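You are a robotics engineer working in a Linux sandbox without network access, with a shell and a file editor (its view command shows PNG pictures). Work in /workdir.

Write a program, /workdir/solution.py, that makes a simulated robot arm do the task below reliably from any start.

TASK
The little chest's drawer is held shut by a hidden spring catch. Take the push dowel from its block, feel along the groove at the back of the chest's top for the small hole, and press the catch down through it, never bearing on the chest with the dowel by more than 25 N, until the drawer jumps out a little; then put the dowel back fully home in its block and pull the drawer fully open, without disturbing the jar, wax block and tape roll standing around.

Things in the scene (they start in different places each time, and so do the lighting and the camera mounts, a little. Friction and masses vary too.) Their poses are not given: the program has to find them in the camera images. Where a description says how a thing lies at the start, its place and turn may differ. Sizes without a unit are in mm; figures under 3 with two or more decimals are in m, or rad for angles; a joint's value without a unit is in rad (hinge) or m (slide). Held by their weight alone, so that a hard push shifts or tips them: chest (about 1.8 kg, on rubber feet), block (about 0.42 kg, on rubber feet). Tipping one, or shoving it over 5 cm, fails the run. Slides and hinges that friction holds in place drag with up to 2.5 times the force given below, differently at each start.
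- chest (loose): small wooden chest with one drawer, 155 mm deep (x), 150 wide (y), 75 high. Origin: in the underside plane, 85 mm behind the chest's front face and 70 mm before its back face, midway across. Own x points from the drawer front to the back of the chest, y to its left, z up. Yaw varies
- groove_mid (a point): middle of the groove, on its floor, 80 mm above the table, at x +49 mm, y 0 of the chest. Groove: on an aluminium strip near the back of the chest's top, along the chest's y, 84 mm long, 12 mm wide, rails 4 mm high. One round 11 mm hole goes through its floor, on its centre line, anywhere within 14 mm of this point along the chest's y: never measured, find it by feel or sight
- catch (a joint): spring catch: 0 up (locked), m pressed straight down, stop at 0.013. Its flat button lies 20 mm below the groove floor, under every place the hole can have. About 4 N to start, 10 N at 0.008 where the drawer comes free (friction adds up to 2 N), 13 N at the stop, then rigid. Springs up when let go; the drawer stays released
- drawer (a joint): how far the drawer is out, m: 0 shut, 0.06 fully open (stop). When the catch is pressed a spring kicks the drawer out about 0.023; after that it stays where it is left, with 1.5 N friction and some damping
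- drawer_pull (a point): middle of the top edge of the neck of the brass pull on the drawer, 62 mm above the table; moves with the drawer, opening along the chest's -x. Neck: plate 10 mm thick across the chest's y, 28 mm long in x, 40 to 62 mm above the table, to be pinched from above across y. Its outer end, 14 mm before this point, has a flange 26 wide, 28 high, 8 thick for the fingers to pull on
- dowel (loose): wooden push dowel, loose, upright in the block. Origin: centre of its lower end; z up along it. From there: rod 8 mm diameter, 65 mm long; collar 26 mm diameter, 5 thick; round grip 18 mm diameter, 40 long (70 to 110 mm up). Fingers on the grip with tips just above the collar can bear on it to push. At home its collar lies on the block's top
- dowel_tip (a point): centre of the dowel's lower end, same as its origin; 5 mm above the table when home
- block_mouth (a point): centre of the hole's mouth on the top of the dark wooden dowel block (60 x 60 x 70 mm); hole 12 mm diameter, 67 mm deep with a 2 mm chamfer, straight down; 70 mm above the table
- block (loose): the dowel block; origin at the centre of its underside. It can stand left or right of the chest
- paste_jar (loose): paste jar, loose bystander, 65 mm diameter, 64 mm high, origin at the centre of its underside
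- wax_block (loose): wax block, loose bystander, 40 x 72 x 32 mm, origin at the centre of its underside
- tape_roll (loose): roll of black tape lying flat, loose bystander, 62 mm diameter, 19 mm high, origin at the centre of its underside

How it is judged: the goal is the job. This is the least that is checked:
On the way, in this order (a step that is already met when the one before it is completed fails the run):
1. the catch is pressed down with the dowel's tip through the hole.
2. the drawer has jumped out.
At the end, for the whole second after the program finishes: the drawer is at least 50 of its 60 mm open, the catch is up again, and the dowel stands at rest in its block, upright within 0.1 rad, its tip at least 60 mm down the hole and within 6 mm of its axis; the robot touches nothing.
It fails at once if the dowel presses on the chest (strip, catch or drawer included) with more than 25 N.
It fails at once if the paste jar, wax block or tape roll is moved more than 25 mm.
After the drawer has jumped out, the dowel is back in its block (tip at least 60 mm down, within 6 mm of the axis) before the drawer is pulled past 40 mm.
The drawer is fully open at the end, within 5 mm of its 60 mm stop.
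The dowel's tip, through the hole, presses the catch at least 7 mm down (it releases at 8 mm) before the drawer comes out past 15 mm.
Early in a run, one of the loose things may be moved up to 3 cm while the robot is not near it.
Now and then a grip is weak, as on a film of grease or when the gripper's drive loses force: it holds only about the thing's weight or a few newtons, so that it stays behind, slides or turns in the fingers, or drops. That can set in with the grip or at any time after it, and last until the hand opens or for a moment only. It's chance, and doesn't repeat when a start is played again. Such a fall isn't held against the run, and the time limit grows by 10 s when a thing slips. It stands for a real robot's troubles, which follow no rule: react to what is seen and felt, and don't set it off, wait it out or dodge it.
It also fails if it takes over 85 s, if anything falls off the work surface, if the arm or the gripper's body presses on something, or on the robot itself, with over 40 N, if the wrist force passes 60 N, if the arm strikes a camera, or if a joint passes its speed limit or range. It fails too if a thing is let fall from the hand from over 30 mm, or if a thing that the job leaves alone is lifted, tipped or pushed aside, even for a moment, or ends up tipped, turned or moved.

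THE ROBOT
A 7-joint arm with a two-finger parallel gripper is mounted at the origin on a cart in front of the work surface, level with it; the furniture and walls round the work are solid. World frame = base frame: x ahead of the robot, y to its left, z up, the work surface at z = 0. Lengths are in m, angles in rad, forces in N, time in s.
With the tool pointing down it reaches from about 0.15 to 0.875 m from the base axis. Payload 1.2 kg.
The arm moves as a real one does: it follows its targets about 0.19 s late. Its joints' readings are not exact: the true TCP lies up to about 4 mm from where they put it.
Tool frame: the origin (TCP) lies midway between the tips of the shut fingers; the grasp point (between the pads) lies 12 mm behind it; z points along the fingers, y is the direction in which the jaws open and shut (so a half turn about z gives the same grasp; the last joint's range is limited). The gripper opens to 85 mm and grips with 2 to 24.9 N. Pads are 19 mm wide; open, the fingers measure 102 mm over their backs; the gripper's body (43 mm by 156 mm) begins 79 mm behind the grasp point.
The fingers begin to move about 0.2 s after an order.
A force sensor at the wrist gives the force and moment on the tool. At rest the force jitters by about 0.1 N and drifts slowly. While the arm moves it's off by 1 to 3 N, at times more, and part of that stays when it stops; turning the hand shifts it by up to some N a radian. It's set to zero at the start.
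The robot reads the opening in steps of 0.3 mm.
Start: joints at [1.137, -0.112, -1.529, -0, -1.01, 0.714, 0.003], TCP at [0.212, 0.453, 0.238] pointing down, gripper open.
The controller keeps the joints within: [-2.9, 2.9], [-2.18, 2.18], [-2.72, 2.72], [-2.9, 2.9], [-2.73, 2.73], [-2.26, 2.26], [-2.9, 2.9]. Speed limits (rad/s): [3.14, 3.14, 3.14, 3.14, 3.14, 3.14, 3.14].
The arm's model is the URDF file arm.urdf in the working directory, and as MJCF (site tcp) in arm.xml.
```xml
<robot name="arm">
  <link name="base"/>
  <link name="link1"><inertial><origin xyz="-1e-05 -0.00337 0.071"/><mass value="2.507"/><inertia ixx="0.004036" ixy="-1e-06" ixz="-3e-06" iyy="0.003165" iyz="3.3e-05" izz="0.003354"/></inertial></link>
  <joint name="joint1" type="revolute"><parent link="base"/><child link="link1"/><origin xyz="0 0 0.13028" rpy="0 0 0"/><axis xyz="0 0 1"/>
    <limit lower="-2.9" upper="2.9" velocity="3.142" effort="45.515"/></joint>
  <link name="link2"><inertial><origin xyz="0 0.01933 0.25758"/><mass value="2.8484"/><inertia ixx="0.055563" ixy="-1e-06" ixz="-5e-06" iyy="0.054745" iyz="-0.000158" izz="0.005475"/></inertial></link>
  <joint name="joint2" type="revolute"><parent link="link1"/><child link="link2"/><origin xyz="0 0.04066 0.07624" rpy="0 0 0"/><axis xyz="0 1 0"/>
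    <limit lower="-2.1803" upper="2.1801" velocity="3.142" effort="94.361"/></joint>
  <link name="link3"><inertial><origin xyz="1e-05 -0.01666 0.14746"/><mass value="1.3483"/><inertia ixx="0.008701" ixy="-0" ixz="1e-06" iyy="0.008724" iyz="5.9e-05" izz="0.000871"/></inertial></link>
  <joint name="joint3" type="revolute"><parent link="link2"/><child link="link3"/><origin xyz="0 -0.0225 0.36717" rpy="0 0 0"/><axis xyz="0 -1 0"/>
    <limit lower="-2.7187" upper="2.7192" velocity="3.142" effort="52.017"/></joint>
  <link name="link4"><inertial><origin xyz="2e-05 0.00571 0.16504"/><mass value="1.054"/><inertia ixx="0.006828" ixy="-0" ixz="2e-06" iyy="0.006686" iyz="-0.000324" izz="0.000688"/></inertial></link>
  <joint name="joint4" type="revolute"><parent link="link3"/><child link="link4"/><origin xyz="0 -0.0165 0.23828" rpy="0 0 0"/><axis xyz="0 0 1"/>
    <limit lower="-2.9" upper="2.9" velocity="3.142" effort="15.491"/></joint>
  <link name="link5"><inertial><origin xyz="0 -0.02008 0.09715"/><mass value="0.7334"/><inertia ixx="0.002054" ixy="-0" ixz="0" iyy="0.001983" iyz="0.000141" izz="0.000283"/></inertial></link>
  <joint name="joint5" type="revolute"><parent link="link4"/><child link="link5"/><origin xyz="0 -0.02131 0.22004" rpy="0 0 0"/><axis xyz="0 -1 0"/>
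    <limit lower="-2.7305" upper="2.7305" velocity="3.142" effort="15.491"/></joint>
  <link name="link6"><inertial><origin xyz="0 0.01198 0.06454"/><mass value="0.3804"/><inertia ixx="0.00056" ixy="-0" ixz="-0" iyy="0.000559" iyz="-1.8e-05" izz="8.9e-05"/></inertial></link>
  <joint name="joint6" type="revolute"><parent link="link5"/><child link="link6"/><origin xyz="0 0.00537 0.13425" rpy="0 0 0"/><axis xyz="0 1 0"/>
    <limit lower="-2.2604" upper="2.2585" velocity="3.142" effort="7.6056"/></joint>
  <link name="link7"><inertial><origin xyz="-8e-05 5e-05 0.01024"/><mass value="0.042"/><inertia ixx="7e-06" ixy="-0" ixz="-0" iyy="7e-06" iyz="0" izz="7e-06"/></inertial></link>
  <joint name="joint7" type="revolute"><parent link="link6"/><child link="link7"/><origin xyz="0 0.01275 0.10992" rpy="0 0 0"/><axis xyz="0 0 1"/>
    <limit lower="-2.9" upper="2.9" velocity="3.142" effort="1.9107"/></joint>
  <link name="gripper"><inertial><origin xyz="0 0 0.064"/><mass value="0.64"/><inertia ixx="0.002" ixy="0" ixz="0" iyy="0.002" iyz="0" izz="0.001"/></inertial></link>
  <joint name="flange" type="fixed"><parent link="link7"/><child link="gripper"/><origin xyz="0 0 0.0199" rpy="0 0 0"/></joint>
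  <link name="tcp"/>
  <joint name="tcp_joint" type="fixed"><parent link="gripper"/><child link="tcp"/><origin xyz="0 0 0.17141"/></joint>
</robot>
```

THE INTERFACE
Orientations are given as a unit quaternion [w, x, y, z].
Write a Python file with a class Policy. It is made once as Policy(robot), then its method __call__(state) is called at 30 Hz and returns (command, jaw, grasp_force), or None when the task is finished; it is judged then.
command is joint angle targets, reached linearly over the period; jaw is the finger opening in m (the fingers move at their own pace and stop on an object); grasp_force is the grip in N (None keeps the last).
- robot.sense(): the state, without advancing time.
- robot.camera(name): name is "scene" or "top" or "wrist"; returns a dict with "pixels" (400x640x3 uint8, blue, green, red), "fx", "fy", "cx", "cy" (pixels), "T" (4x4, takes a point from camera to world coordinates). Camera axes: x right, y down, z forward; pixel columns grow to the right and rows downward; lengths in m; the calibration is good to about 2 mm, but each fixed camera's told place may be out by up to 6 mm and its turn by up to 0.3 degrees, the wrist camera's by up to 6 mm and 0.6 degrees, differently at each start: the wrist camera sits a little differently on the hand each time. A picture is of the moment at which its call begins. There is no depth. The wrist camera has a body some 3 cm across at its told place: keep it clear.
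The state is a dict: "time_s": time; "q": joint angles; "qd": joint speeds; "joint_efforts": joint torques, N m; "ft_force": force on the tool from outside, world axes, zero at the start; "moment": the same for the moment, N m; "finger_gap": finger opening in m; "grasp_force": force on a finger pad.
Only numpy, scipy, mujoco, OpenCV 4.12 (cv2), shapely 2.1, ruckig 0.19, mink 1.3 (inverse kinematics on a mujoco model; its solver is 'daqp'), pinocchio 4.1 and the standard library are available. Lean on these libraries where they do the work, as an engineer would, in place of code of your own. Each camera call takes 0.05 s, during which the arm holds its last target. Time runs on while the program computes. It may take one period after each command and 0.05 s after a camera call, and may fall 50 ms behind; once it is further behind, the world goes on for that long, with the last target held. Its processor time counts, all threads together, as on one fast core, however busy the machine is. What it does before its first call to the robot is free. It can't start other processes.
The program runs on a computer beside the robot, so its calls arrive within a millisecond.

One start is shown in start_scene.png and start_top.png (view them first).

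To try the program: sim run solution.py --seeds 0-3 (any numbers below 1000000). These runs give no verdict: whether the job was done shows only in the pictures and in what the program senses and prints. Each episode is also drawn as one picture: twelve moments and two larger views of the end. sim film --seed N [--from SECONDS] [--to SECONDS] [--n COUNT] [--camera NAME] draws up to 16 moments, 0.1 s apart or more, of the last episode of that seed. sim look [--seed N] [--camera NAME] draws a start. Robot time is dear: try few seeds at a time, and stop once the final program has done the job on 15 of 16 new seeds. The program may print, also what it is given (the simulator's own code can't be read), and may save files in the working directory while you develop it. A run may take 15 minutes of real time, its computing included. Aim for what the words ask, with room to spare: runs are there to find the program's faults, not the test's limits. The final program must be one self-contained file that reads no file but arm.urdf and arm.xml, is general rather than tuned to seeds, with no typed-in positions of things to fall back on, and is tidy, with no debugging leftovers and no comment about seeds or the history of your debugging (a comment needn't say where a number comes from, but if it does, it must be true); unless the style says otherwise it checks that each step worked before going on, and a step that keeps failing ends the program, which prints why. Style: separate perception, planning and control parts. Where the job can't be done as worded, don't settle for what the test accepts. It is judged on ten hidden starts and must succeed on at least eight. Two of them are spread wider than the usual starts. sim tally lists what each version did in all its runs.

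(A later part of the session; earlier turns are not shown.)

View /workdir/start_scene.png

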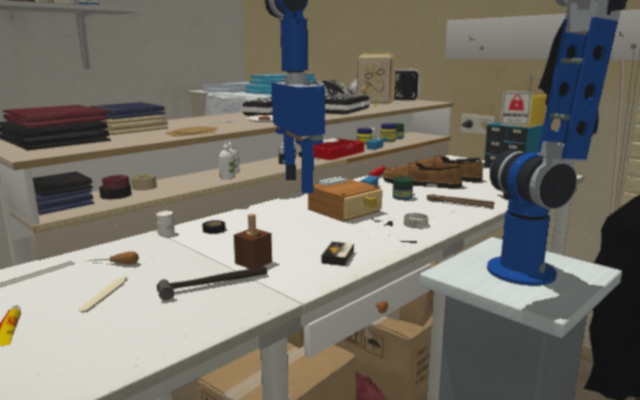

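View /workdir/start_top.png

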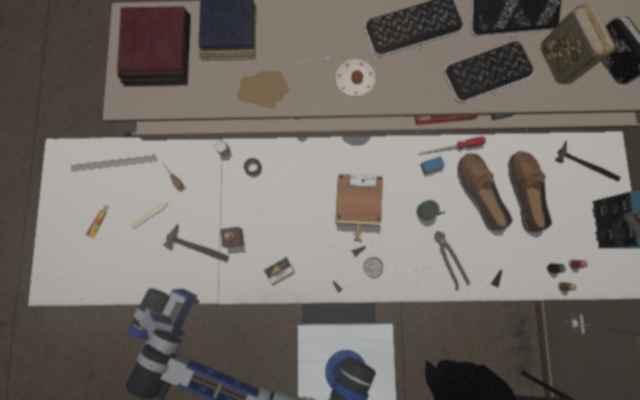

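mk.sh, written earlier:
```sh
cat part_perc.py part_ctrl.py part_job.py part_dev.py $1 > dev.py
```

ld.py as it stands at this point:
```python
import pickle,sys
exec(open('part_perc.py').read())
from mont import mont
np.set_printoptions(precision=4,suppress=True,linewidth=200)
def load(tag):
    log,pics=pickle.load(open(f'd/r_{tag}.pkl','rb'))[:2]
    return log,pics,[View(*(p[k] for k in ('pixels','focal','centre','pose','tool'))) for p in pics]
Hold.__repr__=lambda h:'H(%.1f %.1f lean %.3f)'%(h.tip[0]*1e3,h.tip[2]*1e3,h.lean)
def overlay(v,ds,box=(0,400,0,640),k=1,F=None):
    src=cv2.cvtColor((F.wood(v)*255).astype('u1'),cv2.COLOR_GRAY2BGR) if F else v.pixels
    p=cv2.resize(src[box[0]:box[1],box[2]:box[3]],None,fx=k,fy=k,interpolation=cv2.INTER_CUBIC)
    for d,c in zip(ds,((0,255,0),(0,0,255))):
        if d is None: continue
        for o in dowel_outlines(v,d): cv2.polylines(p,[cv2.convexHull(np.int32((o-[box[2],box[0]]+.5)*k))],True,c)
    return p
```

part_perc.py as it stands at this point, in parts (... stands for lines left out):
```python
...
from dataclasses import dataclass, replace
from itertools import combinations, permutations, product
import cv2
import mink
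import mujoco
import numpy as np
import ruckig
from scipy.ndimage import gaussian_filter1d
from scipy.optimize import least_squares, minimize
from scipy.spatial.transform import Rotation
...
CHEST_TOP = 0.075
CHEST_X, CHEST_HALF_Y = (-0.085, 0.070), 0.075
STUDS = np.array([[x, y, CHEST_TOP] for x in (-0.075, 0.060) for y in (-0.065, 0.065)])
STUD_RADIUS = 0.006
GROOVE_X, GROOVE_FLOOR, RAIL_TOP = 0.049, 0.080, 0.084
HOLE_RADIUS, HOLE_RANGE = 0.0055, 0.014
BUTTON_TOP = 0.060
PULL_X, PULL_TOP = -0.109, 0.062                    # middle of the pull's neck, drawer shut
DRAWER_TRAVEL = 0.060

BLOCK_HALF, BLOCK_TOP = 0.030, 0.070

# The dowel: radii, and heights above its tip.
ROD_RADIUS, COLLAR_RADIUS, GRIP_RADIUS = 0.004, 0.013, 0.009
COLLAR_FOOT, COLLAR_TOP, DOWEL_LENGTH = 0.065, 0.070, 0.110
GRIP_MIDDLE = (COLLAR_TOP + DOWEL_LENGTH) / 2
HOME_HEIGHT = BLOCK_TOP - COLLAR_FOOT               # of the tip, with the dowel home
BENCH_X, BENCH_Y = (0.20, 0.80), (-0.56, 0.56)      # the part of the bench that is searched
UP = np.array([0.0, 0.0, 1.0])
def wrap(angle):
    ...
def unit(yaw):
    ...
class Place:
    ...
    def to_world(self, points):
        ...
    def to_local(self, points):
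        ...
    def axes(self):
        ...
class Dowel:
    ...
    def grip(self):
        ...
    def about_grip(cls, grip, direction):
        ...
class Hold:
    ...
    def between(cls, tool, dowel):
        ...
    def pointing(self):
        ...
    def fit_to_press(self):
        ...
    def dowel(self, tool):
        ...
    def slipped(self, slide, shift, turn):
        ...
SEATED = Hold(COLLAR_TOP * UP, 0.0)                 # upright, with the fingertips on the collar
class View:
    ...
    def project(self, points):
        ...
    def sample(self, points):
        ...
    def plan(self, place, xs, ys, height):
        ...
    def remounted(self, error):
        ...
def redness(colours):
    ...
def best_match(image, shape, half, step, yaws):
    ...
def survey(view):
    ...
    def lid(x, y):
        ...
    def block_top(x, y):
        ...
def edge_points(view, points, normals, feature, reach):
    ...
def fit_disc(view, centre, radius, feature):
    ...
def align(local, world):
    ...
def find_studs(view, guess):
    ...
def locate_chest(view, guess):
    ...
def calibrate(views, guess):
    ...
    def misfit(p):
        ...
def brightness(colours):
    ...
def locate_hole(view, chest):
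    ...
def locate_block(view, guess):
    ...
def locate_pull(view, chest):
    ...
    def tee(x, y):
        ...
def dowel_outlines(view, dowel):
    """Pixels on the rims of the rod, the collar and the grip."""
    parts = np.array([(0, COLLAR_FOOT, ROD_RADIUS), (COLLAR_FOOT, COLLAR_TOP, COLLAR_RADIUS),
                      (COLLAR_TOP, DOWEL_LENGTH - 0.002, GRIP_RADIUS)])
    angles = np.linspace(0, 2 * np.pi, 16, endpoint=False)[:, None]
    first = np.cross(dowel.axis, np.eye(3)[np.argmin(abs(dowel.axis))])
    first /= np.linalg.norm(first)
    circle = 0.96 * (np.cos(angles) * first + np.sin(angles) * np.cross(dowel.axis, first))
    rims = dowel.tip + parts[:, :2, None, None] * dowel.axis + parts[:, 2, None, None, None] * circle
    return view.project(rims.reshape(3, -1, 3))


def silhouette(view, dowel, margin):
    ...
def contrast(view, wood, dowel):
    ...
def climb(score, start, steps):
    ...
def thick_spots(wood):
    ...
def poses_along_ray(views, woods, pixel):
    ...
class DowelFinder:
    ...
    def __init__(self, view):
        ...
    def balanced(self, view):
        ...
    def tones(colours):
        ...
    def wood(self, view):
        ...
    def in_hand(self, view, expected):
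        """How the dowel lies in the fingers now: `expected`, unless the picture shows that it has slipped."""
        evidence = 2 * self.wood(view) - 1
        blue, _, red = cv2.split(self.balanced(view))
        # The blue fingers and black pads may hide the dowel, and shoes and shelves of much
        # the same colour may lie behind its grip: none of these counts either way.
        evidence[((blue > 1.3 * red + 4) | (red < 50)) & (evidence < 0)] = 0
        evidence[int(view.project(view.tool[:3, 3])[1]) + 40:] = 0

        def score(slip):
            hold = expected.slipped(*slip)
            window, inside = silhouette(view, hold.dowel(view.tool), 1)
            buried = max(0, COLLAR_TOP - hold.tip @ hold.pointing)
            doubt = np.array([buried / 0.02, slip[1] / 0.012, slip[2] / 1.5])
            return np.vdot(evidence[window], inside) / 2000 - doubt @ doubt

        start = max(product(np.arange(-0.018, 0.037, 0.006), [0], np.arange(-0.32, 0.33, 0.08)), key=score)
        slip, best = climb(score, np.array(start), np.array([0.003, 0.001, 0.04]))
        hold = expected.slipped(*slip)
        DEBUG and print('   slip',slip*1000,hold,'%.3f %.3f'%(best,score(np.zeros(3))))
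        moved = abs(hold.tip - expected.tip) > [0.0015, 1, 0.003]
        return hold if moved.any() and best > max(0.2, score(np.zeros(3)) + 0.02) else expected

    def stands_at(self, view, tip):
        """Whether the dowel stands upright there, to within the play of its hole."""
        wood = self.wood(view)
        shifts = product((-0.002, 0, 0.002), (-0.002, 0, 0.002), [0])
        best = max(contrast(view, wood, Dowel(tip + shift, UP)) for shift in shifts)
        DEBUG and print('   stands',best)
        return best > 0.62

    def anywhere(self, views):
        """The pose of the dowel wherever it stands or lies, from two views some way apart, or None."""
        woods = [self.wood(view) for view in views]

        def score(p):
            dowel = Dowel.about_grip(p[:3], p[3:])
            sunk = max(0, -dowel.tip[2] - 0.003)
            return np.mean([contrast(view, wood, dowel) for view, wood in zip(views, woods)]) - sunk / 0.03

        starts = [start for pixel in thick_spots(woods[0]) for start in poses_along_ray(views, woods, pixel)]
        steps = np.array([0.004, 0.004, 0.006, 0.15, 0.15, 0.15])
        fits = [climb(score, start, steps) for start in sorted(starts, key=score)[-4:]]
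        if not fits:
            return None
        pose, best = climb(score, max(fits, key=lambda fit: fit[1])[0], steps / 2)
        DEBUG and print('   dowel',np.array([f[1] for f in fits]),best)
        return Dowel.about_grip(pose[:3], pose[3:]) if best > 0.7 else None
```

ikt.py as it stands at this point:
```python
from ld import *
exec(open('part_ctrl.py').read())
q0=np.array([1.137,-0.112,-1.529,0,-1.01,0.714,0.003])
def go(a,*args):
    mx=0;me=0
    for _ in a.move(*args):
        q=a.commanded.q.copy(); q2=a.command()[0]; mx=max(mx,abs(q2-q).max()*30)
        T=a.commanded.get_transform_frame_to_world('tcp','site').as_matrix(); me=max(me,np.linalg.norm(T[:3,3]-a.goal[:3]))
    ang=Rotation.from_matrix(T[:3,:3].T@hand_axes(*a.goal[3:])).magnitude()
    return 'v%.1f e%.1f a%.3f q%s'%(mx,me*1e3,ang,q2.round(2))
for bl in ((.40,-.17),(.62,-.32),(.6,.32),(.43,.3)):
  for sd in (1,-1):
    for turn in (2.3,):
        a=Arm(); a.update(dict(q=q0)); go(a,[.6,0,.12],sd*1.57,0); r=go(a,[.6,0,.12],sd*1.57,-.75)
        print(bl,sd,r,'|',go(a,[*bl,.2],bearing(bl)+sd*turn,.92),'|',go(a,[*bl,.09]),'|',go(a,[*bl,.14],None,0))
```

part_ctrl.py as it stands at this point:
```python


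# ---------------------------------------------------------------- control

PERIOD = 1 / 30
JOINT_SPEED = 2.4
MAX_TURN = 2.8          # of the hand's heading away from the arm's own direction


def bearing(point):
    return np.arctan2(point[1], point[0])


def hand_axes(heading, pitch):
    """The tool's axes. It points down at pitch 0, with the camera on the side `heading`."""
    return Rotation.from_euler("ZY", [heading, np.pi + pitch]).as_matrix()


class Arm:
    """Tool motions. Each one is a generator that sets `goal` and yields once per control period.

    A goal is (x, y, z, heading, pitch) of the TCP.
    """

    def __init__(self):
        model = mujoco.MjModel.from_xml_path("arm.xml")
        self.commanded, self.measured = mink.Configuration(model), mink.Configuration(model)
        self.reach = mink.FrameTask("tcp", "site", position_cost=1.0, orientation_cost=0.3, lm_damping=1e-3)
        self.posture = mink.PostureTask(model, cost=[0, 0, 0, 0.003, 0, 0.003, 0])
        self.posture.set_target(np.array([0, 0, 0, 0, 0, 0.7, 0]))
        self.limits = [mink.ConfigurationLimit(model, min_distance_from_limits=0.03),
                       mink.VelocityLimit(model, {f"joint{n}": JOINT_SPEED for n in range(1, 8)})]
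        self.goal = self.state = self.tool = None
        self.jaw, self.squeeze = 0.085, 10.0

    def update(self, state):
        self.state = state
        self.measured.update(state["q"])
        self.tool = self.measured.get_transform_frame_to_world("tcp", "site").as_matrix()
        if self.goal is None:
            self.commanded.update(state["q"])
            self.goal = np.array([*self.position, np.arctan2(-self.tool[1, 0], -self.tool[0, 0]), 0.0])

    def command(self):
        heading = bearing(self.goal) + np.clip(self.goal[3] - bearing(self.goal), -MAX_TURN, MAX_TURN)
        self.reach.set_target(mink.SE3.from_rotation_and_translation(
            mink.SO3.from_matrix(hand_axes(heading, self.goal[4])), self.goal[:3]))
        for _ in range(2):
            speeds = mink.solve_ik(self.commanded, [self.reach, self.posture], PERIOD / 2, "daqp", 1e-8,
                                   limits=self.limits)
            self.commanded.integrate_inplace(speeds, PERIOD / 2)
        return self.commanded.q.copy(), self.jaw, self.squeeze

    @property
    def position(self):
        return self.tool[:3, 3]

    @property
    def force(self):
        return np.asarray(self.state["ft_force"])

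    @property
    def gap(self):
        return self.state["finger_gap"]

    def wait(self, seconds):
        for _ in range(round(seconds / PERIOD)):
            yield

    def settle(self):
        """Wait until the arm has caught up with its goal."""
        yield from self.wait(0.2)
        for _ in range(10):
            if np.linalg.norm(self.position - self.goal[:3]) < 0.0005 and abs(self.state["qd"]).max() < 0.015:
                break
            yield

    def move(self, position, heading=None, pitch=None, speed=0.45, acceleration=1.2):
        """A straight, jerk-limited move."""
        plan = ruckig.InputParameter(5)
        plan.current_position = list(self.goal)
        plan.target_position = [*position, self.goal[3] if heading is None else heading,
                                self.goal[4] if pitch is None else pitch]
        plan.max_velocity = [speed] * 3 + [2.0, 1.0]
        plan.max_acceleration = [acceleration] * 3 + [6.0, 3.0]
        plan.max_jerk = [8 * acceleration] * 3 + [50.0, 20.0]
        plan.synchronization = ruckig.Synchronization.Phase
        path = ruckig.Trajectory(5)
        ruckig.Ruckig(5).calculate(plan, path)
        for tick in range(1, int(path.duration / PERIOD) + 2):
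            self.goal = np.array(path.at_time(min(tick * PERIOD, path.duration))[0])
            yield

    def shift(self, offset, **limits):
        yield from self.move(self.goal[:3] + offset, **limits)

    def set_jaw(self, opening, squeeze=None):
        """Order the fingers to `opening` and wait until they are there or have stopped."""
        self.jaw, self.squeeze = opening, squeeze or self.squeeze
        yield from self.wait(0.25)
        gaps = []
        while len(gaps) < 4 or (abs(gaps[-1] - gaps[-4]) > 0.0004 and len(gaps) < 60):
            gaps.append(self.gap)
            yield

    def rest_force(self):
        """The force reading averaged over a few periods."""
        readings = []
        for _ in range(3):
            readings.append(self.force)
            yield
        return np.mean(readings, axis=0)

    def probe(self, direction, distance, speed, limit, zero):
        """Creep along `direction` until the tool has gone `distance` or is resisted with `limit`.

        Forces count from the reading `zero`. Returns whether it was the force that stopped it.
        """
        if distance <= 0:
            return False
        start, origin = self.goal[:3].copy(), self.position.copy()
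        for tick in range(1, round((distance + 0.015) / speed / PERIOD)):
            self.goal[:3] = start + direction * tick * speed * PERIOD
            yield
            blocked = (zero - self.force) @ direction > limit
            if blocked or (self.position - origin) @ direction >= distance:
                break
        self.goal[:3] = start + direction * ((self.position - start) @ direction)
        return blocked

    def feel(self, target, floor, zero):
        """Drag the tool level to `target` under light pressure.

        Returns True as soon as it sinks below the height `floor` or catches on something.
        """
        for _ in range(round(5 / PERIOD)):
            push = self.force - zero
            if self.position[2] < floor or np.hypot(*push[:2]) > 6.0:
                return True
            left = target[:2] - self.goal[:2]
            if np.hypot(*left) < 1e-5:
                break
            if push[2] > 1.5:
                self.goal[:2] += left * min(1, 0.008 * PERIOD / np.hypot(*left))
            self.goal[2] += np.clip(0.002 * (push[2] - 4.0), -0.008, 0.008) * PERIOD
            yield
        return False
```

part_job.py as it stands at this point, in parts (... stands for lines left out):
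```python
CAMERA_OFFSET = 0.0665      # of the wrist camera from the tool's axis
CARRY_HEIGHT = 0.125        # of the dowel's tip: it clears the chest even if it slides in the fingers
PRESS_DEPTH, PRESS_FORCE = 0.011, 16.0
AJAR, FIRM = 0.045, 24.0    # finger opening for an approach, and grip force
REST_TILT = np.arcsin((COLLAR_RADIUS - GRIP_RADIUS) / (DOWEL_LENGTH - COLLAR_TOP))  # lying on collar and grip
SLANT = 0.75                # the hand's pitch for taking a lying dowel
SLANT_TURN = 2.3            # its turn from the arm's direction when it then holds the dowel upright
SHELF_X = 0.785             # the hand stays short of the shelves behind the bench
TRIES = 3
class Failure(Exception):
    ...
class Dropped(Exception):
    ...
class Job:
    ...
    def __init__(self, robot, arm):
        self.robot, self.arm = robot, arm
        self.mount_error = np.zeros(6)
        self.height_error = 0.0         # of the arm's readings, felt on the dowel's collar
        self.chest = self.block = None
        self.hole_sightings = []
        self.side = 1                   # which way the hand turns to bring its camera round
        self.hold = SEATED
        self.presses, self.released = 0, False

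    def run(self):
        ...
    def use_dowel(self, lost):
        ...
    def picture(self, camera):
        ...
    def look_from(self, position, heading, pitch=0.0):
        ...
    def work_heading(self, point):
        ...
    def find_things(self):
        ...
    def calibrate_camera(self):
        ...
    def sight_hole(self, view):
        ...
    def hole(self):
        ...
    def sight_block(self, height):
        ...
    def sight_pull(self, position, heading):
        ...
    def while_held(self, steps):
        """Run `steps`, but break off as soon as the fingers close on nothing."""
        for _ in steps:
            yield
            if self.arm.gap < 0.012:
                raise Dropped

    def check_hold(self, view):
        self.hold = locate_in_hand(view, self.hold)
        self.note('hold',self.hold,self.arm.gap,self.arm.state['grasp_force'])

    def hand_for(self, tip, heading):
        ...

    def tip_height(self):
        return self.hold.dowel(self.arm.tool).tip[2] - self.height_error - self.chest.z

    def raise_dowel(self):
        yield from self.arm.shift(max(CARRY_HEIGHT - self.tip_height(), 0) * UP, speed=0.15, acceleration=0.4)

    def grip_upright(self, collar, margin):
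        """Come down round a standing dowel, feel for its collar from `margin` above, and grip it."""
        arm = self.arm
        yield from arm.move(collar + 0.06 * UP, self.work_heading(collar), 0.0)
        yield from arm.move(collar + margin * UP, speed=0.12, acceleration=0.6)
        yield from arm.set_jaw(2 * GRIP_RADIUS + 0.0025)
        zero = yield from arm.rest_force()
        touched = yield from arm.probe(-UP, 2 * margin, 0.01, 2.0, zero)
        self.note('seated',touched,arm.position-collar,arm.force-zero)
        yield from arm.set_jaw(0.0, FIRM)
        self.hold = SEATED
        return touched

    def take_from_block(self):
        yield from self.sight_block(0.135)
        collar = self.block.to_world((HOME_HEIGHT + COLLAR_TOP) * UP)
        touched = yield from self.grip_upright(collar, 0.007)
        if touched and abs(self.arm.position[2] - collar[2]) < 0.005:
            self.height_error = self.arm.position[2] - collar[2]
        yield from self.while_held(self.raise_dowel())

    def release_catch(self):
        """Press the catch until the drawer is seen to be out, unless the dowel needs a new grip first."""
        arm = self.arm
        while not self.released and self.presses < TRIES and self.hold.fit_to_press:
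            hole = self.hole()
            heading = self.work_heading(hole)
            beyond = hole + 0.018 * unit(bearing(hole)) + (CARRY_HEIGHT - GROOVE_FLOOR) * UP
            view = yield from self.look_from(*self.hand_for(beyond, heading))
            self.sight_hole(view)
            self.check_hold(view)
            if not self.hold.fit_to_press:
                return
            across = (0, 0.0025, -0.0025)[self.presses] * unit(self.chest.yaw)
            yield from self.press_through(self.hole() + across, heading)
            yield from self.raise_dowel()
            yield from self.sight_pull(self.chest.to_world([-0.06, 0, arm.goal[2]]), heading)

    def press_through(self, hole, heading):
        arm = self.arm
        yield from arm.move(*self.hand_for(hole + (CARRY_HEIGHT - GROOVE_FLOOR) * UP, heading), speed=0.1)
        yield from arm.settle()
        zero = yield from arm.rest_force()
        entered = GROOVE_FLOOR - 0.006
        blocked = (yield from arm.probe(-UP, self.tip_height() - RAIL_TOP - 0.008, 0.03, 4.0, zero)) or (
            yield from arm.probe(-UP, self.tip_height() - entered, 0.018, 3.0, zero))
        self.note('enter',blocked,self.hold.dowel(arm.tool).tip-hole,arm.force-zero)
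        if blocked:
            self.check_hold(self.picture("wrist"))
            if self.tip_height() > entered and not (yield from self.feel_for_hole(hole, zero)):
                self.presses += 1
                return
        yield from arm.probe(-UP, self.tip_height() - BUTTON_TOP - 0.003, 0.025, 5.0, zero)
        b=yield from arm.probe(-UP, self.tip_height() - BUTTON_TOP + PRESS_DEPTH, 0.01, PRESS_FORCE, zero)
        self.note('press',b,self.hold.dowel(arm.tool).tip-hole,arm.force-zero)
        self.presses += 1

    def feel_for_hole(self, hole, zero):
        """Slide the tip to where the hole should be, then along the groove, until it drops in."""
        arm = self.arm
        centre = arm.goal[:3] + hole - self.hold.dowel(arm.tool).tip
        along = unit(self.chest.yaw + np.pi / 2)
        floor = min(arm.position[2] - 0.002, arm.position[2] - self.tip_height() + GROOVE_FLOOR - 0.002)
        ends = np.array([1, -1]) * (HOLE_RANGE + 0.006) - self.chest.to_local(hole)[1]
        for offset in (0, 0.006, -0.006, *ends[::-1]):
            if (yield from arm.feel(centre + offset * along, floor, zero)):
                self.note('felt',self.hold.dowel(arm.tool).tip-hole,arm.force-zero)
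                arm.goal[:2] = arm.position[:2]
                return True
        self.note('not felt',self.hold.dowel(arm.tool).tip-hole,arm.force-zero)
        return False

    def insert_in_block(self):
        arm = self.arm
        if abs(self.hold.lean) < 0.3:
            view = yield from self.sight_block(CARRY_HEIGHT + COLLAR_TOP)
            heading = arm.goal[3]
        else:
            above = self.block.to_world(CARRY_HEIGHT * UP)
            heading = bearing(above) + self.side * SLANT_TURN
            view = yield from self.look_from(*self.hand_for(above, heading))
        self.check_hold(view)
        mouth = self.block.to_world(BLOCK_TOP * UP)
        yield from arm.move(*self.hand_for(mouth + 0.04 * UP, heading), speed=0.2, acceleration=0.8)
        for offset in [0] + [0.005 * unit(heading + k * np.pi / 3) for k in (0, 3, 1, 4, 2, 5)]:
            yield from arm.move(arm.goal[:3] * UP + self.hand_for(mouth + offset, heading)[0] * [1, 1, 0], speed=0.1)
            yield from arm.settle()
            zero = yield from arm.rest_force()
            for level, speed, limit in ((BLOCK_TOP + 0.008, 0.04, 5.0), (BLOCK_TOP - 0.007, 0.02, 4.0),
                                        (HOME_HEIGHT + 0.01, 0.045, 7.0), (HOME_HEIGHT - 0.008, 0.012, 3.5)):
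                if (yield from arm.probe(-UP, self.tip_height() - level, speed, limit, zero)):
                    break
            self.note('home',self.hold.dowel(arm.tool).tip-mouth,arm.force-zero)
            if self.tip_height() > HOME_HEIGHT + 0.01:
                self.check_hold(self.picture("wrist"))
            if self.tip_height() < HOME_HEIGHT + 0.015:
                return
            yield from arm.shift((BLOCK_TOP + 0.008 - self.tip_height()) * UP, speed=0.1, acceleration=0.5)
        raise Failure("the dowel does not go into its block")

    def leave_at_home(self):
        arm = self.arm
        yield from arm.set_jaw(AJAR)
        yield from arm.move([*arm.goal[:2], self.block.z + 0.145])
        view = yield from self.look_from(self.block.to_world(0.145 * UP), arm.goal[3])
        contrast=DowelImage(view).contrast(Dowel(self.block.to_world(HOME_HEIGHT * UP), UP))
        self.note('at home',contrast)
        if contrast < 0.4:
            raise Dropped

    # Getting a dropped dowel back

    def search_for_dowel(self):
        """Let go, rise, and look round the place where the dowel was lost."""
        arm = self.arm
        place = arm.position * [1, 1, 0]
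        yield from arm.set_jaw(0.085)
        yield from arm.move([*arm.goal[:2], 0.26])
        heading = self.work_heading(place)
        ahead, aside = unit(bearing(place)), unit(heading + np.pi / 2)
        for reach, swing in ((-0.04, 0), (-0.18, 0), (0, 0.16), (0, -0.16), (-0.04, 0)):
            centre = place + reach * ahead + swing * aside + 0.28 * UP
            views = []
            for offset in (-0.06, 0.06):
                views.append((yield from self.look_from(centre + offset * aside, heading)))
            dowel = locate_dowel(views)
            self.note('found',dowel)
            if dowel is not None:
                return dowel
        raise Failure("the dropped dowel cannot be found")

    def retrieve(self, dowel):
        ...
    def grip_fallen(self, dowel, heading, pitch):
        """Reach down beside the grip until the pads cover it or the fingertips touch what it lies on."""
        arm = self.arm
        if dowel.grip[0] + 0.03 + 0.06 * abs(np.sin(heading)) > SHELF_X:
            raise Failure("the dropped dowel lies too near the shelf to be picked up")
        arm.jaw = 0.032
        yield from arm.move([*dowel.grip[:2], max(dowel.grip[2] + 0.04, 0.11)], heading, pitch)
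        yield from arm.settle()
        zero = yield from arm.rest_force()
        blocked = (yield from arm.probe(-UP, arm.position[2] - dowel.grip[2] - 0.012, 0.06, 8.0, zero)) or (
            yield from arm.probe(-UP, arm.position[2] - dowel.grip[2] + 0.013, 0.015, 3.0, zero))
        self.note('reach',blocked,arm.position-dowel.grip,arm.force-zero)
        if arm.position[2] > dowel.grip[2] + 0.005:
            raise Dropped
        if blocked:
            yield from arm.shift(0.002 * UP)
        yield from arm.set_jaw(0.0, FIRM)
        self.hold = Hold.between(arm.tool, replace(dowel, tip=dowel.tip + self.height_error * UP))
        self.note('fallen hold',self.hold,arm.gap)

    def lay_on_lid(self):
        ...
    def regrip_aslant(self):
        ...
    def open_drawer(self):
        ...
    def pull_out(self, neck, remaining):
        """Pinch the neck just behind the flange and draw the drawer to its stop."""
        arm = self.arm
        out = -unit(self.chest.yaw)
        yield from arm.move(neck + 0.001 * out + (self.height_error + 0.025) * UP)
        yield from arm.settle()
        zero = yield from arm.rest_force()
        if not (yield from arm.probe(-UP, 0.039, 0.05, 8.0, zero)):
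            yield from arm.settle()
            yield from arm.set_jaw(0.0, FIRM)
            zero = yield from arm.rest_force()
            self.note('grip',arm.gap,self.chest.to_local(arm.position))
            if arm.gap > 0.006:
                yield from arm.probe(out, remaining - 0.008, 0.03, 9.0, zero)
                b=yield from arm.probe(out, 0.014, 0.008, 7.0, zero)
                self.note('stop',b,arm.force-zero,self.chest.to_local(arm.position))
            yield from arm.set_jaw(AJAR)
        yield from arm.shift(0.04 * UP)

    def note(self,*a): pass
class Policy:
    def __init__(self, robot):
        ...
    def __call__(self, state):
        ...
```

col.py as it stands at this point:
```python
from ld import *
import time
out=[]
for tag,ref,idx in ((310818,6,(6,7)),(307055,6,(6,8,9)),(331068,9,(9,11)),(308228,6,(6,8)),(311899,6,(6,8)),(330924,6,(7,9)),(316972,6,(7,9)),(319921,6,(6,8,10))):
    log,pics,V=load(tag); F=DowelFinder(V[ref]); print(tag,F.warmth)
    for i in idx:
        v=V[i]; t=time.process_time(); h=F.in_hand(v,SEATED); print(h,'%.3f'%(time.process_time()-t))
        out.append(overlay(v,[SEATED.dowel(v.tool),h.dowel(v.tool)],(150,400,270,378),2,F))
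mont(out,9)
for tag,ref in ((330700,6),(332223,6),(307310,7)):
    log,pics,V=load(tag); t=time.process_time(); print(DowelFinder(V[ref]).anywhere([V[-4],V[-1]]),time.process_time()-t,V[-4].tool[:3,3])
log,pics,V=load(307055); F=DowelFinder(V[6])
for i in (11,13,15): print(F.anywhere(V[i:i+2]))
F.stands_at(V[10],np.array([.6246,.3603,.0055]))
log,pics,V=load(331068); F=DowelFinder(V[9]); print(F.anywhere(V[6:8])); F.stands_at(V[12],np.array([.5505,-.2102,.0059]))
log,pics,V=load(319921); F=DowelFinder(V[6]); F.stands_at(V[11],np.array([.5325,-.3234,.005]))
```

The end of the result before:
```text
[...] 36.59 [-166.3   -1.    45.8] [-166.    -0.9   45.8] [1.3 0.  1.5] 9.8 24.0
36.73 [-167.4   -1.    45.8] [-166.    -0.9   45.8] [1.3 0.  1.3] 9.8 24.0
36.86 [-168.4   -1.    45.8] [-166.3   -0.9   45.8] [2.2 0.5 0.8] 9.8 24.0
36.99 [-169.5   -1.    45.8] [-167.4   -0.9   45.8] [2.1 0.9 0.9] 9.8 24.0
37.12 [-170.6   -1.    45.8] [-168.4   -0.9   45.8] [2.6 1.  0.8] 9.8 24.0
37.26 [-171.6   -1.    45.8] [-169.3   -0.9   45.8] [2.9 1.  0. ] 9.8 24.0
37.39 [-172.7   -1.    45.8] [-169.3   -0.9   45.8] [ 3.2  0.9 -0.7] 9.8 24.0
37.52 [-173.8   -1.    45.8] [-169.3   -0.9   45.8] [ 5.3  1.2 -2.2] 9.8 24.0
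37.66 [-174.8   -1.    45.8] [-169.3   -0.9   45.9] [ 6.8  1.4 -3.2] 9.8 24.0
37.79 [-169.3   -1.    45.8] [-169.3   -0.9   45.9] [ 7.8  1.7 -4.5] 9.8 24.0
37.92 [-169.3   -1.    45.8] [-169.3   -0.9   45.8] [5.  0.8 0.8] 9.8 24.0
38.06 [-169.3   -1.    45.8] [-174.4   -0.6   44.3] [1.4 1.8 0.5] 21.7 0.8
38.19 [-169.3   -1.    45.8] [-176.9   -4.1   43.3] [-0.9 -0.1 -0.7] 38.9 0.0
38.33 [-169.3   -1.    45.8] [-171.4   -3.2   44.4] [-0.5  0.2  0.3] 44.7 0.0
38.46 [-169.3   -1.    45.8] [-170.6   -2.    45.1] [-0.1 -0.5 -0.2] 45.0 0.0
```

```bash
cd /workdir; python3 - <<'E'
def rep(s,a,b):
    assert s.count(a)==1,(s.count(a),a); return s.replace(a,b)
def cut(s,a,b,new):
    i=s.index(a); j=s.index(b,i); return s[:i]+new+s[j:]
s=open('part_perc.py').read()
s=rep(s,"PULL_X, PULL_TOP = -0.109, 0.062 ","PULL_X, PULL_TOP = -0.1085, 0.062")
s=cut(s,"    parts = np.array([(0, COLLAR_FOOT","    angles =",'''    heights, radii = np.array([(0.001, 0.8 * ROD_RADIUS), (COLLAR_FOOT, ROD_RADIUS),
                               (COLLAR_FOOT, COLLAR_RADIUS), (COLLAR_TOP, COLLAR_RADIUS),
                               (COLLAR_TOP, GRIP_RADIUS), (DOWEL_LENGTH - 0.002, GRIP_RADIUS)]).T[..., None, None]
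''')
s=cut(s,"    rims = dowel.tip + parts","    return view.project(rims","    rims = dowel.tip + heights * dowel.axis + radii * circle\n")
s=rep(s,'"""Pixels on the rims of the rod, the collar and the grip."""','"""Pixels on the rims of the rod, the collar and the grip, a little inset as their edges are blurred."""')
s=rep(s,"[0.0015, 1, 0.003]","[0.002, 1, 0.0035]")
s=rep(s,"def anywhere(self, views):","def anywhere(self, views, chest):")
s=cut(s,"        starts = [start for pixel","        DEBUG and print('   dowel'",'''        def on_drawer(p):
            x, y, z = chest.to_local(p[:3])
            return PULL_X - 0.05 < x < CHEST_X[0] + 0.002 and abs(y) < CHEST_HALF_Y + 0.005 and 0.025 < z < 0.083

        starts = [start for pixel in thick_spots(woods[0]) for start in poses_along_ray(views, woods, pixel)]
        steps = np.array([0.004, 0.004, 0.006, 0.15, 0.15, 0.15])
        fits = [climb(score, start, steps) for start in sorted(starts, key=score)[-8:]]
        fits = [fit for fit in fits if not on_drawer(fit[0])]       # its front is of the same wood
        if not fits:
            return None
        pose, best = climb(score, max(fits, key=lambda fit: fit[1])[0], steps / 2)
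''')
open('part_perc.py','w').write(s)

s=open('part_ctrl.py').read()
s=rep(s,"    def set_jaw(",'''    def guarded(self, steps, limit, zero):
        """Run the motion `steps`, but stop where the tool is if its force changes by `limit`. Returns whether it did."""
        for _ in steps:
            yield
            if np.linalg.norm(self.force - zero) > limit:
                self.goal[:3] = self.position
                return True
        return False

    def set_jaw(''')
s=cut(s,"    def probe(","    def feel(",'''    def probe(self, depth, speed, limit, zero):
        """Creep down until the tool has sunk by `depth` or is resisted with `limit`; returns whether it was.

        Forces count from the reading `zero`. The arm yields outward under load, which is steered against.
        """
        if depth <= 0:
            return False
        start, bottom = self.goal[:3].copy(), self.position[2] - depth
        outward = unit(bearing(start))
        for _ in range(round((depth + 0.015) / speed / PERIOD)):
            push = (self.force - zero)[2]
            if push > limit or self.position[2] <= bottom:
                break
            self.goal[2] -= speed * PERIOD
            if push > 4.0:
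                self.goal[:3] += outward * 3.0 * PERIOD * ((start - self.position) @ outward)
            yield
        self.goal[:3] = [*start[:2], self.position[2]]
        return push > limit

''')
s=rep(s,"    def wait(self",'''    @property
    def grips_firmly(self):
        return self.state["grasp_force"] > 0.6 * self.squeeze

    def wait(self''')
open('part_ctrl.py','w').write(s)

s=open('part_job.py').read()
s=s.replace("probe(-UP, ","probe(")
s=rep(s,"self.chest = self.block = None","self.chest = self.block = self.finder = None")
s=rep(s,"locate_in_hand(view, self.hold)","self.finder.in_hand(view, self.hold)")
s=rep(s,"locate_dowel(views)","self.finder.anywhere(views, self.chest)")
s=cut(s,"    def grip_upright(","    def release_catch(",'''    def grip_upright(self, collar, margin):
        """Come down round a standing dowel, feel for its collar from `margin` above, and grip it."""
        arm = self.arm
        if np.linalg.norm(arm.goal[:2] - collar[:2]) > 0.008:
            yield from arm.move(collar + 0.06 * UP, self.work_heading(collar), 0.0)
        yield from arm.move(collar + margin * UP, pitch=0.0, speed=0.12, acceleration=0.6)
        yield from arm.set_jaw(2 * GRIP_RADIUS + 0.0025)
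        zero = yield from arm.rest_force()
        touched = yield from arm.probe(2 * margin, 0.01, 2.0, zero)
        self.note('seated',touched,arm.position-collar,arm.force-zero)
        yield from arm.set_jaw(0.0, FIRM)
        self.hold = SEATED
        return touched

    def take_from_block(self):
        """Lift the dowel out; if the grip feels weak on the way, set it down again and take a new one."""
        arm = self.arm
        yield from self.sight_block(0.135)
        collar = self.block.to_world((HOME_HEIGHT + COLLAR_TOP) * UP)
        for _ in range(TRIES):
            touched = yield from self.grip_upright(collar, 0.007)
            if touched and abs(arm.position[2] - collar[2]) < 0.005 and arm.gap > EMPTY:
                self.height_error = arm.position[2] - collar[2]
                self.finder = DowelFinder(self.picture("wrist"))
                for _ in self.while_held(self.raise_dowel()):
                    if not arm.grips_firmly:
                        break
                    yield
                else:
                    return
                print("The grip on the dowel is weak; taking a new one.")
                yield from self.while_held(self.lower_into_block())
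            yield from arm.set_jaw(AJAR)
        raise Failure("the hand gets no firm grip on the dowel")

''')
s=rep(s,"if self.arm.gap < 0.012:","if self.arm.gap < EMPTY:")
s=rep(s,"TRIES = 3\n","EMPTY = 0.012               # fingers closer than this do not hold the dowel\nTRIES = 3\n")
s=cut(s,"        yield from arm.move(*self.hand_for(hole + (CARRY","        self.note('enter'",'''        self.presses += 1
        yield from arm.move(*self.hand_for(hole + 0.016 * UP, heading), speed=0.08, acceleration=0.4)
        yield from arm.settle()
        zero = yield from arm.rest_force()
        entered = GROOVE_FLOOR - 0.007
        blocked = yield from arm.probe(self.tip_height() - entered, 0.018, 3.0, zero)
''')
s=rep(s,"                self.presses += 1\n                return","                return")
s=cut(s,"        yield from arm.probe(self.tip_height() - BUTTON_TOP - 0.003","    def feel_for_hole",'''        yield from arm.probe(self.tip_height() - BUTTON_TOP - 0.003, 0.025, 5.0, zero)
        # A dowel that has slid down may slide back under load, until the fingertips bear on its collar.
        slack = self.hold.tip[2] - COLLAR_TOP
        b=yield from arm.probe(self.tip_height() + slack - BUTTON_TOP + PRESS_DEPTH, 0.01, PRESS_FORCE, zero)
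        self.note('press',b,self.hold.dowel(arm.tool).tip-hole,arm.force-zero)

''')
s=cut(s,"        mouth = self.block.to_world(BLOCK_TOP * UP)","    # Getting a dropped",'''        mouth = self.block.to_world(BLOCK_TOP * UP)
        for offset in [0] + [0.005 * unit(heading + k * np.pi / 3) for k in (0, 3, 1, 4, 2, 5)]:
            yield from arm.move(*self.hand_for(mouth + offset + 0.012 * UP, heading), speed=0.15, acceleration=0.7)
            yield from self.lower_into_block()
            if self.tip_height() > HOME_HEIGHT + 0.01:
                self.check_hold(self.picture("wrist"))
            if self.tip_height() < HOME_HEIGHT + 0.015:
                return
            yield from arm.shift((BLOCK_TOP + 0.012 - self.tip_height()) * UP, speed=0.1, acceleration=0.5)
        raise Failure("the dowel does not go into its block")

    def lower_into_block(self):
        """Slowly through the mouth, briskly down the hole, and slowly until the collar lands."""
        arm = self.arm
        yield from arm.settle()
        zero = yield from arm.rest_force()
        if not (yield from arm.probe(self.tip_height() - BLOCK_TOP + 0.006, 0.022, 4.0, zero)):
            down = max(arm.goal[2] - arm.position[2] + self.tip_height() - HOME_HEIGHT - 0.005, 0)
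            if not (yield from arm.guarded(arm.shift(-down * UP, speed=0.06, acceleration=0.4), 8.0, zero)):
                yield from arm.probe(self.tip_height() - HOME_HEIGHT + 0.008, 0.012, 3.5, zero)
        self.note('home',self.block.to_local(self.hold.dowel(arm.tool).tip),arm.force-zero)

    def leave_at_home(self):
        arm = self.arm
        yield from arm.set_jaw(AJAR)
        yield from arm.move([*arm.goal[:2], self.block.z + 0.145])
        view = yield from self.look_from(self.block.to_world(0.145 * UP), arm.goal[3])
        if not self.finder.stands_at(view, self.block.to_world(HOME_HEIGHT * UP)):
            raise Dropped

''')
s=rep(s,"""        yield from arm.set_jaw(0.085)
        yield from arm.move([*arm.goal[:2], 0.26])
""","""        yield from arm.set_jaw(AJAR)
        yield from arm.move([*arm.goal[:2], 0.24])
        arm.jaw = 0.085
""")
s=cut(s,"        blocked = (yield from arm.probe(arm.position[2] - dowel.grip[2] - 0.012","        self.note('reach'",'''        approach = arm.move(dowel.grip + 0.005 * UP, speed=0.08, acceleration=0.5)
        blocked = (yield from arm.guarded(approach, 7.0, zero)) or (
            yield from arm.probe(arm.position[2] - dowel.grip[2] + 0.013, 0.015, 3.0, zero))
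''')
s=cut(s,"        if not (yield from arm.probe(0.039","    def note(",'''        if not (yield from arm.guarded(arm.shift(-0.041 * UP, speed=0.07, acceleration=0.5), 8.0, zero)):
            yield from arm.set_jaw(0.0, FIRM)
            zero = yield from arm.rest_force()
            self.note('grip',arm.gap,self.chest.to_local(arm.position))
            if arm.gap > 0.006:
                # Slightly downward, so as not to take the chest's weight off its feet.
                stroke = arm.shift((remaining + 0.001) * out - 0.001 * UP, speed=0.035, acceleration=0.1)
                b=yield from arm.guarded(stroke, 12.0, zero)
                yield from arm.settle()
                self.note('stop',b,arm.force-zero,self.chest.to_local(arm.position))
            yield from arm.set_jaw(AJAR)
        yield from arm.shift(0.04 * UP)

''')
open('part_job.py','w').write(s)
E
sed -i 's/anywhere(\[V\[-4\],V\[-1\]\])/anywhere([V[-4],V[-1]],locate_chest(V[3],survey(V[0])[0]))/; s/anywhere(V\[i:i+2\])/anywhere(V[i:i+2],Place(.589,.045,.17))/; s/anywhere(V\[6:8\])/anywhere(V[6:8],Place(.654,-.07,-.12))/' col.py; python3 col.py | grep -v '^H'; sh mk.sh;  sim run dev.py --seeds 14-17 | grep -v -e drawn -e printed -e ' hole P' -e survey
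```

```text
310818 0.5571778
   slip [1.637  0.2467 2.2873] H(0.5 71.6 lean 0.002) 1.843 1.838
   slip [0.2845 0.1645 4.0627] H(0.5 70.3 lean 0.004) 1.803 1.799
307055 0.5434516
   slip [ 5.4633  0.8157 43.1607] H(4.7 75.4 lean 0.043) 1.711 1.684
   slip [12.0315  0.0492  2.1849] H(0.2 82.0 lean 0.002) 1.979 1.822
   slip [  11.5626    0.3287 -101.5777] H(-8.8 81.1 lean -0.102) 2.163 1.843
331068 0.5591041
   slip [ 1.1421 -0.1558 -0.5036] H(-0.2 71.1 lean -0.001) 1.855 1.847
   slip [ 0.5614  0.0392 -1.7952] H(-0.1 70.6 lean -0.002) 1.846 1.843
308228 0.6051852
   slip [ 1.0199 -0.0223 -2.6958] H(-0.3 71.0 lean -0.003) 1.778 1.771
   slip [ 1.2553  0.2895 -7.5734] H(-0.4 71.3 lean -0.008) 1.781 1.772
311899 0.5704835
   slip [ 1.0977  0.2034 -4.5949] H(-0.2 71.1 lean -0.005) 1.888 1.880
   slip [ 0.9876 -0.0335  0.6822] H(0.0 71.0 lean 0.001) 1.885 1.879
330924 0.62218636
   slip [ 0.9585  0.0241 -4.4241] H(-0.4 71.0 lean -0.004) 1.810 1.805
   slip [ 5.4857 -0.5387 -1.4794] H(-0.7 75.5 lean -0.001) 1.928 1.830
316972 0.55288625
   slip [2.0315 0.0547 4.1739] H(0.4 72.0 lean 0.004) 1.798 1.790
   slip [ 1.3191 -0.0033 -1.5356] H(-0.1 71.3 lean -0.002) 1.805 1.791
319921 0.57267725
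   slip [6.2415 0.6446 5.9499] H(1.2 76.2 lean 0.006) 1.819 1.779
   slip [ 2.2526  0.1003 44.2288] H(4.1 72.2 lean 0.044) 1.736 1.696
   slip [15.7712 -2.1559 13.2195] H(-1.0 85.8 lean 0.013) 2.050 1.745
   dowel [0.3179 0.4689 0.4015] 0.46892625093460083
None 0.5096349740000001 [ 0.5673 -0.1295  0.2995]
   dowel [0.3437 0.2952 0.3052 0.319  0.3804 0.6016 0.5043] 0.7691068649291992
Dowel(tip=array([0.6733, 0.0118, 0.0803]), axis=array([-0.0135,  0.1043,  0.9945])) 0.5786832350000002 [0.6722 0.0193 0.2998]
   dowel [0.2705 0.8607 0.31   0.2967 0.2778 0.3814 0.2695 0.7918] 0.8735947012901306
Dowel(tip=array([0.657 , 0.0001, 0.0622]), axis=array([-0.0263, -0.0088,  0.9996])) 0.557030599 [ 0.6547 -0.0009  0.2996]
   dowel [0.2675 0.2697 0.4998 0.5708 0.5136 0.512  0.874  0.8532] 0.8739984631538391
Dowel(tip=array([0.5651, 0.3275, 0.0848]), axis=array([ 0.876 ,  0.4774, -0.0691]))
   dowel [0.146  0.0976 0.1006 0.2721 0.3921 0.3598 0.3894] 0.39734947681427
None
   dowel [0.399  0.0238 0.1169 0.1046 0.1549 0.3722] 0.40749356150627136
None
   stands 0.4182765
   dowel [0.2932 0.6763 0.8578] 0.8627471923828125
Dowel(tip=array([ 0.5522, -0.2118,  0.0041]), axis=array([-0.0092,  0.0061,  0.9999]))
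   stands 0.859626
   stands 0.8022025
seed 14: ran (41.98 s, 0.09 s of it while the program computed)
  peaks (forces smoothed over 0.04 s; joint_speed as a share of its limit): {'wrist_N': 12.0, 'joint_speed': 0.78}
    6.5 #4 cal (array([-0.0032, -0.0028,  0.0016, -0.0018,  0.0106,  0.0031]), P(0.5892 0.0450 yaw 0.1737 z 0.0005), np.float64(0.08558312654650456))
    8.4 #5 block P(0.6245 0.3600 yaw 0.1668 z 0.0005)
    11.6 #5 seated True [0.     0.0001 0.    ] [0.0828 0.2101 2.0737]
       slip [ 1.7919 -0.1511 11.8668] H(0.9 71.8 lean 0.012) 1.733 1.728
    15.1 #7 hold H(0.0 70.0 lean 0.000) 0.017442 31.69968221336603
    18.0 #7 enter False [ 0.0001  0.     -0.0072] [-0.2966  0.1986  0.2734]
    20.6 #7 press False [ 0.0009  0.0001 -0.0311] [-0.993   0.0886 11.3456]
    22.9 #8 pull P(0.5892 0.0449 yaw 0.1736 z 0.0005) [-0.1305 -0.0005  0.062 ]
    24.8 #9 block P(0.6246 0.3603 yaw 0.1661 z 0.0005)
       slip [0.7232 0.1441 7.2398] H(0.8 70.7 lean 0.007) 1.705 1.701
    24.8 #9 hold H(0.0 70.0 lean 0.000) 0.017442 31.67876156978309
    29.2 #9 home [0.0001 0.0001 0.0052] [ 0.0125 -0.3934  3.9889]
       stands 0.85764086
    33.3 #11 pull P(0.5889 0.0444 yaw 0.1752 z 0.0005) [-0.131  0.     0.062]
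    36.2 #11 grip 0.009792 [-0.1319  0.0004  0.0463]
    38.3 #11 stop False [2.1736 0.1278 5.534 ] [-0.1692  0.0002  0.0461]
    40.6 #12 pull P(0.5890 0.0443 yaw 0.1745 z 0.0005) [-0.168  0.     0.062]
    tag 307055
    grip dips at []
seed 15: ran (41.51 s, 0.09 s of it while the program computed)
  peaks (forces smoothed over 0.04 s; joint_speed as a share of its limit): {'wrist_N': 12.66, 'joint_speed': 0.57}
    6.6 #4 cal (array([ 0.0067,  0.0019,  0.0044,  0.0114, -0.0011, -0.0014]), P(0.6043 -0.0004 yaw -0.2324 z 0.0009), np.float64(0.11452576874199186))
    8.3 #5 block P(0.4575 0.2374 yaw -0.1283 z 0.0009)
    11.6 #5 seated True [ 0.     -0.     -0.0002] [ 0.1015 -0.5362  2.6217]
       slip [0.1452 0.1539 1.9299] H(0.3 70.1 lean 0.002) 1.802 1.798
    14.9 #7 hold H(0.0 70.0 lean 0.000) 0.017442 32.746706260659266
    17.8 #7 enter False [ 0.0001 -0.0002 -0.0077] [-0.0182 -0.0394  0.2131]
    20.4 #7 press False [ 0.0013 -0.0002 -0.0312] [ 0.1597  0.1313 10.889 ]
    22.6 #8 pull P(0.6039 -0.0003 yaw -0.2320 z 0.0009) [-0.1295  0.      0.062 ]
    24.0 #9 block P(0.4577 0.2371 yaw -0.1292 z 0.0009)
       slip [1.0595 0.3785 2.7477] H(0.6 71.1 lean 0.003) 1.809 1.804
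    24.0 #9 hold H(0.0 70.0 lean 0.000) 0.017442 32.7471494677593
    28.2 #9 home [0.0001 0.     0.0049] [-0.4286 -0.3754  4.6461]
       stands 0.85046923
    32.9 #11 pull P(0.6035 -0.0006 yaw -0.2331 z 0.0009) [-0.1295  0.      0.062 ]
    35.8 #11 grip 0.009792 [-0.1304  0.0002  0.0459]
    37.9 #11 stop False [ 5.2032 -0.3547  5.1437] [-0.1688  0.0001  0.0458]
    40.2 #12 pull P(0.6036 -0.0006 yaw -0.2332 z 0.0009) [-0.1675  0.      0.062 ]
    tag 310818
    grip dips at []
seed 16: ran (41.45 s, 0.07 s of it while the program computed)
  peaks (forces smoothed over 0.04 s; joint_speed as a share of its limit): {'wrist_N': 12.11, 'joint_speed': 0.75}
    6.6 #4 cal (array([ 0.0027, -0.0029,  0.0029,  0.0034, -0.0056, -0.0012]), P(0.6591 -0.0624 yaw -0.0829 z 0.0009), np.float64(0.2379794924046216))
    8.2 #5 block P(0.3842 -0.2213 yaw 0.2761 z 0.0009)
    11.4 #5 seated True [-0.     -0.     -0.0001] [0.111  0.3616 2.0204]
       slip [0.8724 0.1113 0.2046] H(0.1 70.9 lean 0.000) 1.725 1.722
    14.9 #7 hold H(0.0 70.0 lean 0.000) 0.017442 32.35278457403183
    17.8 #7 enter False [ 0.      0.     -0.0072] [0.2653 0.3836 0.1473]
    20.6 #7 press False [ 0.0012 -0.0001 -0.0312] [-0.0787  0.0481 10.8387]
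    23.0 #8 pull P(0.6592 -0.0629 yaw -0.0823 z 0.0009) [-0.13    0.0005  0.062 ]
    24.6 #9 block P(0.3843 -0.2217 yaw 0.2765 z 0.0009)
       slip [ 1.9994 -0.0952  3.9052] H(0.3 72.0 lean 0.004) 1.896 1.884
    24.6 #9 hold H(0.0 70.0 lean 0.000) 0.017442 32.34019858762622
    28.6 #9 home [-0.    -0.     0.005] [-0.1678  0.0827  3.854 ]
       stands 0.88976574
    32.6 #11 pull P(0.6583 -0.0635 yaw -0.0828 z 0.0009) [-0.13   0.     0.062]
    35.6 #11 grip 0.009792 [-0.1309  0.0006  0.0461]
    37.7 #11 stop False [4.3028 1.1326 5.0061] [-0.1687  0.0003  0.0459]
    40.1 #12 pull P(0.6584 -0.0635 yaw -0.0828 z 0.0009) [-0.1675  0.      0.062 ]
    tag 304764
    grip dips at []
seed 17: ran (42.93 s, 0.08 s of it while the program computed)
  peaks (forces smoothed over 0.04 s; joint_speed as a share of its limit): {'wrist_N': 12.43, 'joint_speed': 0.57}
    6.6 #4 cal (array([ 0.003 ,  0.0029,  0.0053,  0.001 , -0.0078, -0.0025]), P(0.5854 -0.0415 yaw -0.0764 z 0.0011), np.float64(0.11695109955178415))
    8.6 #5 block P(0.4600 0.4071 yaw 0.0794 z 0.0011)
    11.8 #5 seated True [ 0.     -0.     -0.0004] [ 0.1822 -0.16    2.2067]
       slip [ 1.2263  0.1172 -0.5726] H(0.1 71.2 lean -0.001) 1.839 1.838
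    15.6 #7 hold H(0.0 70.0 lean 0.000) 0.017442 29.66096774674952
    18.4 #7 enter False [ 0.0001  0.     -0.0076] [ 0.1145 -0.3696  0.1361]
    21.0 #7 press False [ 0.0008 -0.     -0.0315] [-1.547   0.261  11.0944]
    23.2 #8 pull P(0.5856 -0.0421 yaw -0.0755 z 0.0011) [-0.13    0.0005  0.062 ]
    25.3 #9 block P(0.4604 0.4071 yaw 0.0784 z 0.0011)
       slip [1.5786 0.0474 3.085 ] H(0.3 71.6 lean 0.003) 1.849 1.844
    25.3 #9 hold H(0.0 70.0 lean 0.000) 0.017442 29.64555401355028
    29.5 #9 home [-0.      0.0001  0.0047] [ 0.0612 -0.2868  5.5879]
       stands 0.8776897
    34.2 #11 pull P(0.5851 -0.0430 yaw -0.0764 z 0.0011) [-0.13   0.     0.062]
    37.0 #11 grip 0.009792 [-0.1309  0.0006  0.0458]
    39.2 #11 stop False [ 4.268  -0.1619  5.2433] [-0.1689  0.0002  0.0457]
    41.6 #12 pull P(0.5851 -0.0430 yaw -0.0763 z 0.0011) [-0.1675 -0.0005  0.062 ]
    tag 327978
    grip dips at []
4 run
```

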